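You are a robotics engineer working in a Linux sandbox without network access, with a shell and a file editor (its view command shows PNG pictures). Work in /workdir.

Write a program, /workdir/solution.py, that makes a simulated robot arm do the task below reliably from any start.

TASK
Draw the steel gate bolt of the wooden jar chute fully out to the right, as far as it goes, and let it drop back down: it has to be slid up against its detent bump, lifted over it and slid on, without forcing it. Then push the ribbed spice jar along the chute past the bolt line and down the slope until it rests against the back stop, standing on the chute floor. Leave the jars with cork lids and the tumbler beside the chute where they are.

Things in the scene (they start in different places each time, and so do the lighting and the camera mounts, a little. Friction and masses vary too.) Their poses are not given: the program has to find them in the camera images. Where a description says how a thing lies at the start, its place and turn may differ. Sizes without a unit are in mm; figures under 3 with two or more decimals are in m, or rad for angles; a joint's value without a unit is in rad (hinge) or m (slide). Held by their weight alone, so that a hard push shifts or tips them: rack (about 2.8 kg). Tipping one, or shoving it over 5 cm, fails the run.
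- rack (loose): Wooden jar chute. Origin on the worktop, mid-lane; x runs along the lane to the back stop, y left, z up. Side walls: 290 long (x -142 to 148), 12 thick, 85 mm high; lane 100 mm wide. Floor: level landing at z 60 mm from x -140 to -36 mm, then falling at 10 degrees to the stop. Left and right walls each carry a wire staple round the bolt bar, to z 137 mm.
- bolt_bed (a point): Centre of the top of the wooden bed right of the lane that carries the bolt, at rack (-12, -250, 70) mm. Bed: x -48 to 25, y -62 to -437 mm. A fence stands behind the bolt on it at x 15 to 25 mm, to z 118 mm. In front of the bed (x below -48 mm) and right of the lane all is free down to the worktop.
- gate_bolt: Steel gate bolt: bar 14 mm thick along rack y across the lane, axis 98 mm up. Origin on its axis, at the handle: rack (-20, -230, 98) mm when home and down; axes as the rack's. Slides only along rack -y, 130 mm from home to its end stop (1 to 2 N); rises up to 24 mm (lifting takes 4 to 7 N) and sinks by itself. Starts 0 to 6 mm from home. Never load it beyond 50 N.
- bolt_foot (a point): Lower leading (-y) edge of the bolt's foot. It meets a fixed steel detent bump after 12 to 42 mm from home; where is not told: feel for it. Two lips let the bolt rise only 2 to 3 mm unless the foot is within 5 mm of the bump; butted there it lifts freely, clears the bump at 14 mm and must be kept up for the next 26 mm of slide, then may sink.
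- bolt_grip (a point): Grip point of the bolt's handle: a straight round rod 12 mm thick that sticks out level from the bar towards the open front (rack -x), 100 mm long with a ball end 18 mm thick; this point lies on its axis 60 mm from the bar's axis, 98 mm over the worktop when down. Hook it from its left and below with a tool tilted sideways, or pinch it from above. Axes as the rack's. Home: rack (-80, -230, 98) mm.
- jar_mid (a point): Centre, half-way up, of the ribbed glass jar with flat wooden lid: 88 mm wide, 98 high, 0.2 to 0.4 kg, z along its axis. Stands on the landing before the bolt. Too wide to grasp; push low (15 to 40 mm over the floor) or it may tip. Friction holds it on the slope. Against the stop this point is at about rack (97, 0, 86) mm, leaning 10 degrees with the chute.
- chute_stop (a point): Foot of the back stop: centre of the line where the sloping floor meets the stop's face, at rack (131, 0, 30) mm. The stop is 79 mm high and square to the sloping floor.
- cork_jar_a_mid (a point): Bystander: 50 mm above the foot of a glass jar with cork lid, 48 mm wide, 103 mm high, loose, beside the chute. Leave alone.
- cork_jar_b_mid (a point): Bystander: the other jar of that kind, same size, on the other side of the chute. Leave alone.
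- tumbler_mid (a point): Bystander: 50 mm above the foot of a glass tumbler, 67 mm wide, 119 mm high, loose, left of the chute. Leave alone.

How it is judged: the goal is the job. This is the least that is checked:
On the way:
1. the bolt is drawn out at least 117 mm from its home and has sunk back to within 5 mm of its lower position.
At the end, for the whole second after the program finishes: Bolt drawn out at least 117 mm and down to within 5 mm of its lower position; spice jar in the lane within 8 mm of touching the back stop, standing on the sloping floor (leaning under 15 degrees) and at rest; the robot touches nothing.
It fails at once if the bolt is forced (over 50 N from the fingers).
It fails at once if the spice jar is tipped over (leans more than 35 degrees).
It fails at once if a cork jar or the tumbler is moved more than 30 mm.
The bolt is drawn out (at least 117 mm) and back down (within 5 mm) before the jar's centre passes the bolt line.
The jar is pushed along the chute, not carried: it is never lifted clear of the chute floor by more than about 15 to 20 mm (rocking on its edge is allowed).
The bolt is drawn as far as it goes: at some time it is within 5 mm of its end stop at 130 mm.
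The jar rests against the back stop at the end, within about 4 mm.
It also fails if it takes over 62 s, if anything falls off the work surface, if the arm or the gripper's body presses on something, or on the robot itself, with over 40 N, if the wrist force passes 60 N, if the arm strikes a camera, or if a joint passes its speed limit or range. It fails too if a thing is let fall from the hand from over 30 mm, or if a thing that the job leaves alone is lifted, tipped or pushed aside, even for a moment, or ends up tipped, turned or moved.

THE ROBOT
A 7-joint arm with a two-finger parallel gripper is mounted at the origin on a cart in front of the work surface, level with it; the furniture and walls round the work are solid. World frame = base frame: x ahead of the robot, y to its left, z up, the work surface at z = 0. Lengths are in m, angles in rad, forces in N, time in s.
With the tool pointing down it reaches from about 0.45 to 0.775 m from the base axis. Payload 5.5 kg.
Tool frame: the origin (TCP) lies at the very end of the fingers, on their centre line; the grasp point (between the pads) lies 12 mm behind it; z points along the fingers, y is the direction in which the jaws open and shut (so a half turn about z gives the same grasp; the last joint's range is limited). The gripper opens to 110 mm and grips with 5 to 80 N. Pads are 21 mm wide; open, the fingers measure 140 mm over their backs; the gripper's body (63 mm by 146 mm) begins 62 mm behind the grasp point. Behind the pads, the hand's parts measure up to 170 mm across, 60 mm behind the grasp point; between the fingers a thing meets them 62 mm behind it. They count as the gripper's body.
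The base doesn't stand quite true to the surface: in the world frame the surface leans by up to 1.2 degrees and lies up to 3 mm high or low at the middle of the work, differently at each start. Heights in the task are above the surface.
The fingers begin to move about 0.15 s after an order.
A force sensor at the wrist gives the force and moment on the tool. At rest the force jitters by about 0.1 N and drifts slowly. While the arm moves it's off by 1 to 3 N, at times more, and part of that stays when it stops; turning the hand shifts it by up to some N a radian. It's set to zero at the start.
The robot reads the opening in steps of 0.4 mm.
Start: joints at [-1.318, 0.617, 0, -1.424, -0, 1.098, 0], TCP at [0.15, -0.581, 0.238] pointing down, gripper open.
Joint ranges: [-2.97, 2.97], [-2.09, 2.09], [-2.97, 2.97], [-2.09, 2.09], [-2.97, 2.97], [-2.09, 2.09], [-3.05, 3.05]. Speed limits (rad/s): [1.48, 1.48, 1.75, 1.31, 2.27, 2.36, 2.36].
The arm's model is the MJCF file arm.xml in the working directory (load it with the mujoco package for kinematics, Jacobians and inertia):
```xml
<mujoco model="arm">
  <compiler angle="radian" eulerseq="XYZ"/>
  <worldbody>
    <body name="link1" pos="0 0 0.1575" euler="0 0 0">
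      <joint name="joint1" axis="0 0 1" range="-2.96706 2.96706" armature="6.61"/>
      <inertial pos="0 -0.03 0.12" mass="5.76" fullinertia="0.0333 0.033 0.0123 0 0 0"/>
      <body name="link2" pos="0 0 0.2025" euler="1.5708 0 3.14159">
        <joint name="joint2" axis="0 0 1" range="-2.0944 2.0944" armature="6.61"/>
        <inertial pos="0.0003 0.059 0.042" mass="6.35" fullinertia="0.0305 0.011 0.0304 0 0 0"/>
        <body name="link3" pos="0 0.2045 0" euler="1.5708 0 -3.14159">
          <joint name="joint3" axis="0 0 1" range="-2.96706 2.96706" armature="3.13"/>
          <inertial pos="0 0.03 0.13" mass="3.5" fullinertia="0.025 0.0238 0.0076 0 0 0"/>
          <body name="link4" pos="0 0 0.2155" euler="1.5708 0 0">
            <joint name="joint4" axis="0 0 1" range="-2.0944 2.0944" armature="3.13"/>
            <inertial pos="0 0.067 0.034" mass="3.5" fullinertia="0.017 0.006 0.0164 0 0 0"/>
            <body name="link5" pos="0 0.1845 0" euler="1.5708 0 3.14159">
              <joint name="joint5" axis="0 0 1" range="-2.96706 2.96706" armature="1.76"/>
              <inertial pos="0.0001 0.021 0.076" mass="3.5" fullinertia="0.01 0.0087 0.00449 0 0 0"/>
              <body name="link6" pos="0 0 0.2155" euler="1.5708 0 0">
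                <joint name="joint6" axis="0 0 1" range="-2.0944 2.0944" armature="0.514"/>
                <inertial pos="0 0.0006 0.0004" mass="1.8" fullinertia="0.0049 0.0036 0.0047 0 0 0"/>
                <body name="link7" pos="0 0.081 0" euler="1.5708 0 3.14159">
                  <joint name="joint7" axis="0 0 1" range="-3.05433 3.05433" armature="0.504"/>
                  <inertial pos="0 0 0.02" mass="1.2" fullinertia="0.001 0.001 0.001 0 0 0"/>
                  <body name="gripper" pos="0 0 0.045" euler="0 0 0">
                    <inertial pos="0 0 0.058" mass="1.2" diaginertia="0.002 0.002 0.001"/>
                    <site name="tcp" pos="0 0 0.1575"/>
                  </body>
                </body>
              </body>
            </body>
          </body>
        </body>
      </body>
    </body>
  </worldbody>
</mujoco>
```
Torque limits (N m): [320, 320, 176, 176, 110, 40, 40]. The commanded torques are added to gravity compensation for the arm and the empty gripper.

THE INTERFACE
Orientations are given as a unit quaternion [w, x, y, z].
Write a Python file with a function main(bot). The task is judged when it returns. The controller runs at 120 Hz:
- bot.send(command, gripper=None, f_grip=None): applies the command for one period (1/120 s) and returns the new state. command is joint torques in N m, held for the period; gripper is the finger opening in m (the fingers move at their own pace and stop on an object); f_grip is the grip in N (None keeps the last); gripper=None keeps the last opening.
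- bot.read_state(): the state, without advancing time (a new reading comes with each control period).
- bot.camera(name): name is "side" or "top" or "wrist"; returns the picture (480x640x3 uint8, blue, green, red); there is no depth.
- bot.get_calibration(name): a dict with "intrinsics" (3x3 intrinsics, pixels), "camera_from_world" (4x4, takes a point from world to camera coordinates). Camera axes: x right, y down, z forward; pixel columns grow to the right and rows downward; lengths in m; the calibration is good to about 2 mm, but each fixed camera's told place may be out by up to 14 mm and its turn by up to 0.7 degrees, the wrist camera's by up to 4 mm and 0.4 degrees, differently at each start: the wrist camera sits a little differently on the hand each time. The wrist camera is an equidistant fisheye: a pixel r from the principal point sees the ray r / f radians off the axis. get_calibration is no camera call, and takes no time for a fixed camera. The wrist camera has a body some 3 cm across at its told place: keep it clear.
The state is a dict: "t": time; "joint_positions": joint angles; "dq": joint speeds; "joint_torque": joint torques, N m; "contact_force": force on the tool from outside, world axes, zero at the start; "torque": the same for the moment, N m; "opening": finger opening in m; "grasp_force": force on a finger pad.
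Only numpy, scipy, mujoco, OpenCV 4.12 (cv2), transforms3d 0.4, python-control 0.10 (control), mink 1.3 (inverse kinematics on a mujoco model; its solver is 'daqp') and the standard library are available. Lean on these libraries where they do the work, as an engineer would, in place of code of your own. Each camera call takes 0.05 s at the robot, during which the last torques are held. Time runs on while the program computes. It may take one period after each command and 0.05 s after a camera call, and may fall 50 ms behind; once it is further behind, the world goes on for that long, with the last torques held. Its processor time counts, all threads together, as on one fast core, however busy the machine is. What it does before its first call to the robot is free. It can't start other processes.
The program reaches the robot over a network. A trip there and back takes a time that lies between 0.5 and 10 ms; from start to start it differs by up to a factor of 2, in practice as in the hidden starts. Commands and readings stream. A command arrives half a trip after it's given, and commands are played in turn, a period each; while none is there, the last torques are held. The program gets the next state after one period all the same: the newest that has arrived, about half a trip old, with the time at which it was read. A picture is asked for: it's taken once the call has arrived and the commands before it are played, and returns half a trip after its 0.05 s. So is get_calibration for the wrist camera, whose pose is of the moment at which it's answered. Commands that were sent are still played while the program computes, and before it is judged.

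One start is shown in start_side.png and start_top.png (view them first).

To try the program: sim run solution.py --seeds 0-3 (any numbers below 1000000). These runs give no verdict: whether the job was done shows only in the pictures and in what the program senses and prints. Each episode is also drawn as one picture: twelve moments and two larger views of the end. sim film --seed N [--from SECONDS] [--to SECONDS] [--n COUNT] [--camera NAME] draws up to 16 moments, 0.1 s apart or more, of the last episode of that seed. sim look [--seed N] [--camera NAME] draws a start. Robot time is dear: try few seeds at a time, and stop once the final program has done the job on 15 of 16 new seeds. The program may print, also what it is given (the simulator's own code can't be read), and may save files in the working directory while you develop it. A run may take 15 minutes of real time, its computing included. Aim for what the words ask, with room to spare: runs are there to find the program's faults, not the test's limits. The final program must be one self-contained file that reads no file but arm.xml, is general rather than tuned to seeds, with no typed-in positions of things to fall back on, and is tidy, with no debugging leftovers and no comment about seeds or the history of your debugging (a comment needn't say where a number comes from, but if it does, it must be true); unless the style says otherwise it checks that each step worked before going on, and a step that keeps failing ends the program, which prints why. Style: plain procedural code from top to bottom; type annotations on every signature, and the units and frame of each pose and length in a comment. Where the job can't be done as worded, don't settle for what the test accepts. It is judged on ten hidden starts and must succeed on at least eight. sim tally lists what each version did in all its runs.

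View /workdir/start_side.png

View /workdir/start_top.png

```bash
cd /workdir; ls -la; cat arm.xml | head -5; sim --help; sim run --help; sim film --help; sim look --help; nproc; python -V
```

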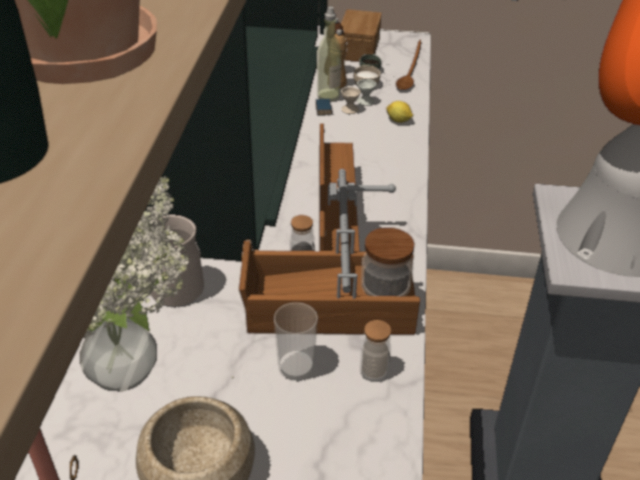

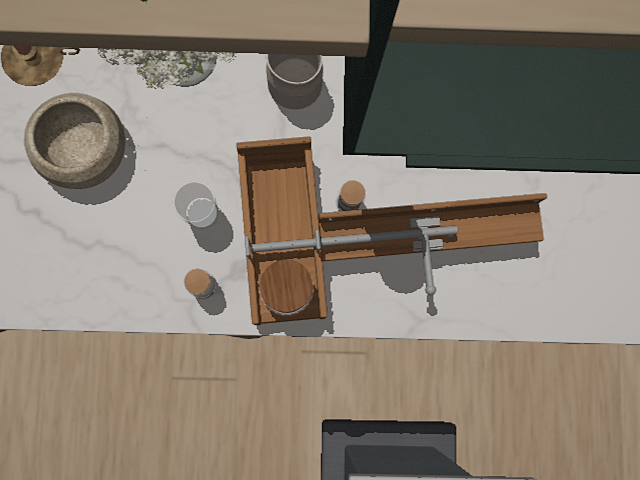

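```text
total 784
drwxr-xr-x  3 agent agent   4096 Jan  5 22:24 .
drwxr-xr-x 23 root  root    4096 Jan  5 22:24 ..
-rw-r--r--  1 agent agent   2241 Jan  1  1970 arm.xml
drwxr-xr-x  2 agent agent   4096 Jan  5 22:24 pics
-rw-r--r--  1 agent agent 382508 Jan  1  1970 start_side.png
-rw-r--r--  1 agent agent 399043 Jan  1  1970 start_top.png
<mujoco model="arm">
  <compiler angle="radian" eulerseq="XYZ"/>
  <worldbody>
    <body name="link1" pos="0 0 0.1575" euler="0 0 0">
      <joint name="joint1" axis="0 0 1" range="-2.96706 2.96706" armature="6.61"/>
usage: sim [-h] {run,look,film,tally} ...

positional arguments:
  {run,look,film,tally}

options:
  -h, --help            show this help message and exit
usage: sim run [-h] [--seeds SEEDS] [--film] program

positional arguments:
  program

options:
  -h, --help     show this help message and exit
  --seeds SEEDS
  --film
usage: sim film [-h] [--seed SEED] [--from START] [--to STOP] [--n N]
                [--camera CAMERA]

options:
  -h, --help       show this help message and exit
  --seed SEED
  --from START
  --to STOP
  --n N
  --camera CAMERA
usage: sim look [-h] [--seed SEED] [--camera CAMERA]

options:
  -h, --help       show this help message and exit
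  --seed SEED
  --camera CAMERA
4
Python 3.13.15
```

```bash
cd /workdir; for s in 1 2 3 4 5 6; do sim look --seed $s --camera top; done; sim look --seed 1 --camera wrist; sim look --seed 1; ls pics; sim tally
```

```text
picture: /workdir/pics/look_1.png
picture: /workdir/pics/look_2.png
picture: /workdir/pics/look_3.png
picture: /workdir/pics/look_4.png
picture: /workdir/pics/look_5.png
picture: /workdir/pics/look_6.png
picture: /workdir/pics/look_7.png
picture: /workdir/pics/look_8.png
look_1.png
look_2.png
look_3.png
look_4.png
look_5.png
look_6.png
look_7.png
look_8.png
no runs yet
```

```bash
cd /workdir; python -c "
import cv2,numpy as np
im=[cv2.imread(f'pics/look_{i}.png') for i in range(1,9)]
print([i.shape for i in im])
cv2.imwrite('m.png',np.vstack([np.hstack(im[:3]),np.hstack(im[3:6])]))
"
```

View /workdir/m.png

View /workdir/pics/look_7.png

View /workdir/pics/look_8.png

```text
[(480, 640, 3), (480, 640, 3), (480, 640, 3), (480, 640, 3), (480, 640, 3), (480, 640, 3), (480, 640, 3), (480, 640, 3)]
```

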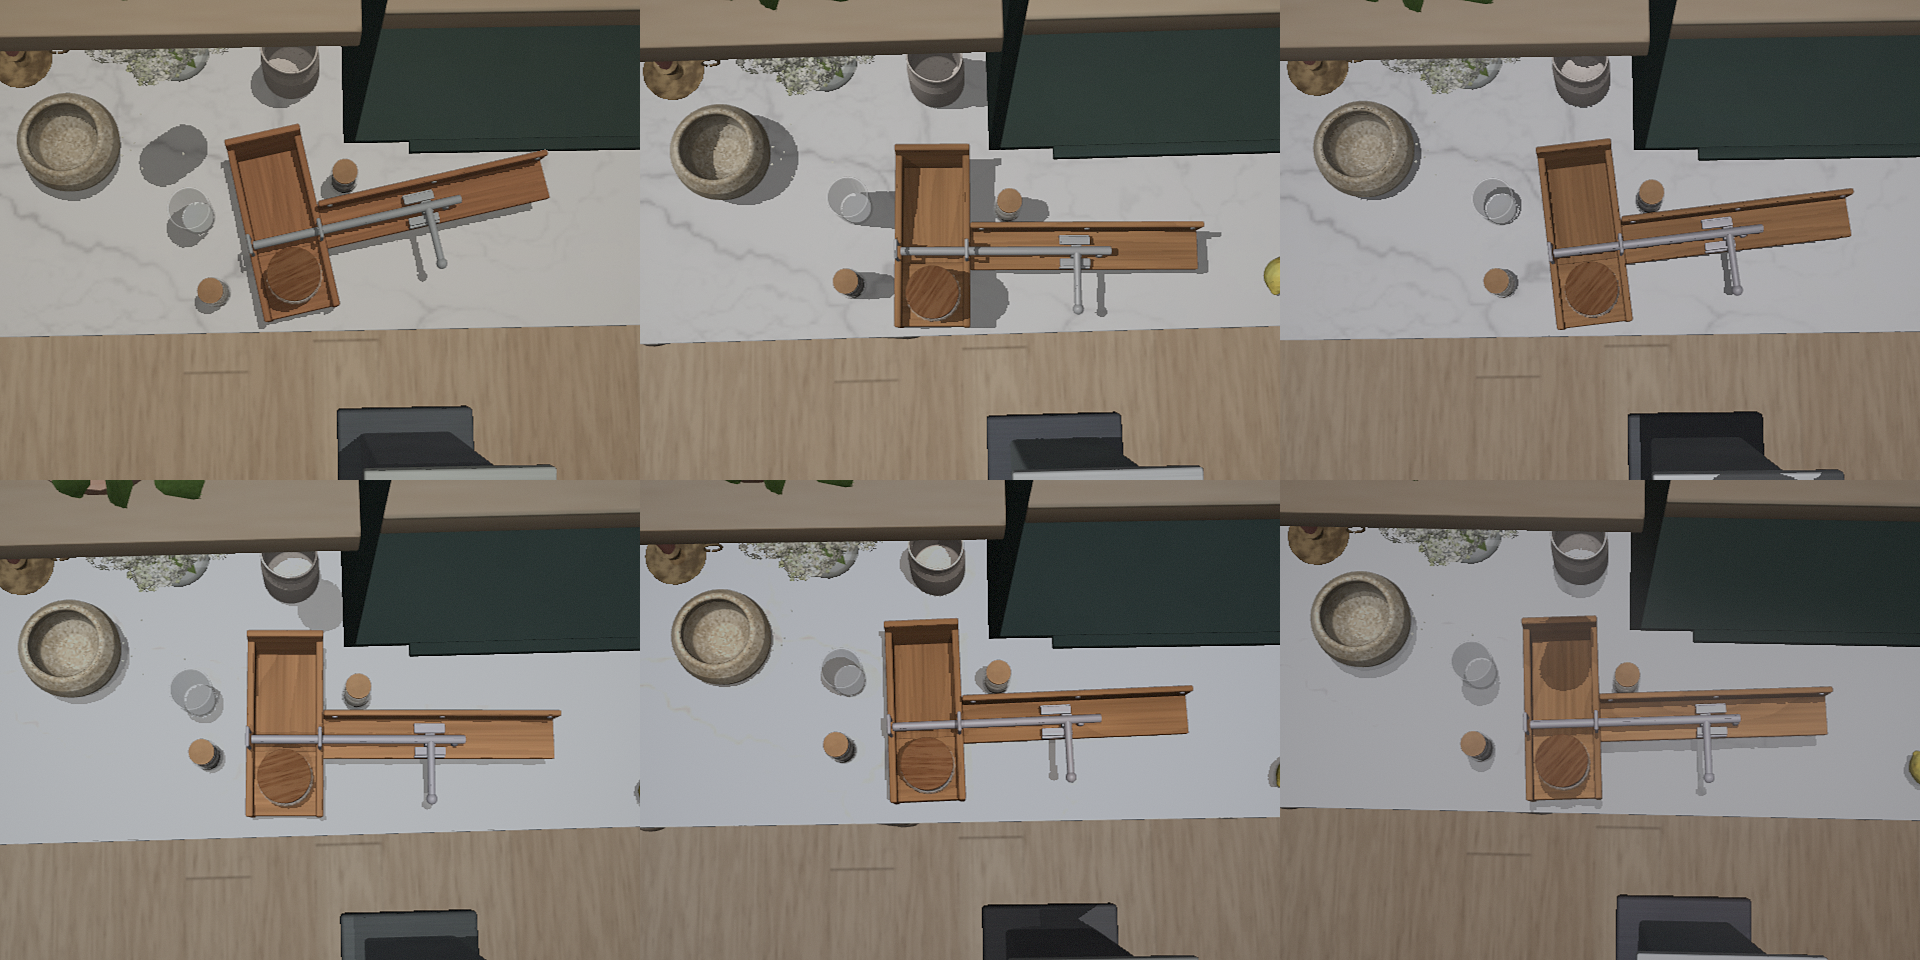

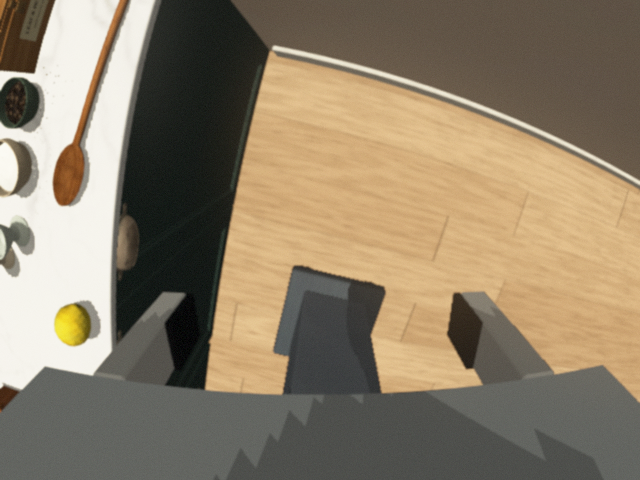

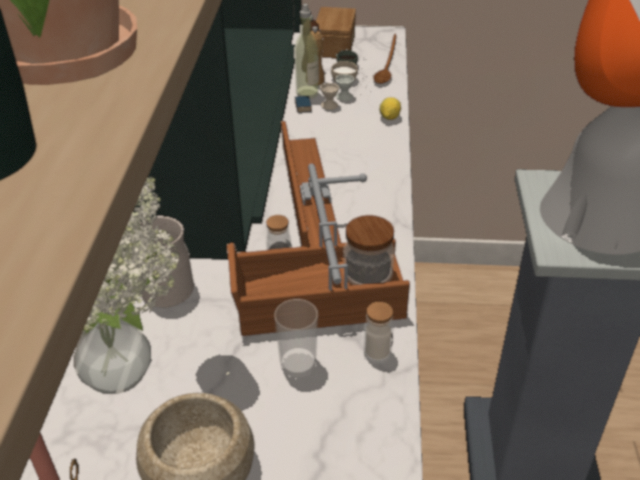

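```bash
cd /workdir; mkdir -p data; cat > probe0.py <<'E'
import numpy as np, cv2, pickle, time, mujoco
def main(bot):
    d={}
    s=bot.read_state(); print(s)
    for n in ['top','side','wrist']:
        d[n]=(bot.camera(n),bot.get_calibration(n))
        print(n,d[n][1]); print(np.linalg.inv(d[n][1]['camera_from_world']))
    m=mujoco.MjModel.from_xml_path('arm.xml'); da=mujoco.MjData(m); da.qpos[:]=s['joint_positions']; mujoco.mj_forward(m,da)
    T=np.eye(4);T[:3,:3]=da.site_xmat[0].reshape(3,3);T[:3,3]=da.site_xpos[0]
    print(T); print(np.linalg.inv(T)@np.linalg.inv(d['wrist'][1]['camera_from_world']))
    pickle.dump(d,open('data/p0.pkl','wb'))
np.set_printoptions(precision=4,suppress=True)
E
sim run probe0.py --seeds 1
```

```text
seed 1: ran (1.46 s)
  peaks (forces smoothed over 0.04 s; joint_speed as a share of its limit): {'wrist_N': 0.46, 'joint_speed': 0.01}
  printed:
    {'t': 0.0, 'joint_positions': array([-1.318 ,  0.6179,  0.    , -1.4248,  0.    ,  1.0983, -0.    ]), 'dq': array([-0.0021, -0.0001,  0.0027,  0.0021,  0.0015,  0.0019,  0.0011]), 'joint_torque': array([  0.9951, -60.0976,   0.0128,  24.7736,  -0.5751,  -0.0057,
             0.0128]), 'contact_force': array([0., 0., 0.]), 'torque': array([ 0.0025, -0.0057,  0.0017]), 'grasp_force': 0.0, 'opening': 0.110644}
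    top {'intrinsics': array([[818.0311,   0.    , 318.0612],
           [  0.    , 818.0311, 227.6726],
           [  0.    ,   0.    ,   1.    ]]), 'camera_from_world': array([[-0.0189, -0.9998,  0.0006,  0.2558],
           [-0.9948,  0.0187, -0.1003,  0.5377],
           [ 0.1003, -0.0025, -0.995 ,  1.3401],
           [ 0.    ,  0.    ,  0.    ,  1.    ]])}
    [[-0.0189 -0.9948  0.1003  0.4053]
     [-0.9998  0.0187 -0.0025  0.249 ]
     [ 0.0006 -0.1003 -0.995   1.3872]
     [ 0.      0.      0.      1.    ]]
    side {'intrinsics': array([[762.1445,   0.    , 320.8364],
           [  0.    , 762.1445, 243.7195],
           [  0.    ,   0.    ,   1.    ]]), 'camera_from_world': array([[-0.9979, -0.0637,  0.0139,  0.5614],
           [-0.0516,  0.6403, -0.7664, -0.0481],
           [ 0.0399, -0.7655, -0.6422,  1.5499],
           [ 0.    ,  0.    ,  0.    ,  1.    ]])}
    [[-0.9979 -0.0516  0.0399  0.4958]
     [-0.0637  0.6403 -0.7655  1.253 ]
     [ 0.0139 -0.7664 -0.6422  0.9508]
     [ 0.      0.      0.      1.    ]]
    wrist {'intrinsics': array([[371.6483,   0.    , 323.151 ],
           [  0.    , 371.6483, 238.1476],
           [  0.    ,   0.    ,   1.    ]]), 'camera_from_world': array([[-0.9682, -0.2503,  0.0014,  0.0029],
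           [-0.2391,  0.9265,  0.2905,  0.5368],
           [-0.074 ,  0.281 , -0.9569,  0.554 ],
           [ 0.    ,  0.    ,  0.    ,  1.    ]])}
    [[-0.9682 -0.2391 -0.074   0.1721]
     [-0.2503  0.9265  0.281  -0.6522]
     [ 0.0014  0.2905 -0.9569  0.3742]
     [ 0.      0.      0.      1.    ]]
    [[-0.2501  0.9682  0.0002  0.15  ]
     [ 0.9682  0.2501 -0.0006 -0.5807]
     [-0.0006  0.     -1.      0.237 ]
     [ 0.      0.      0.      1.    ]]
    [[-0.0002  0.9567  0.2911 -0.0749]
     [-1.      0.0002 -0.0014  0.0035]
     [-0.0014 -0.2911  0.9567 -0.1371]
     [ 0.      0.      0.      1.    ]]
1 run
```

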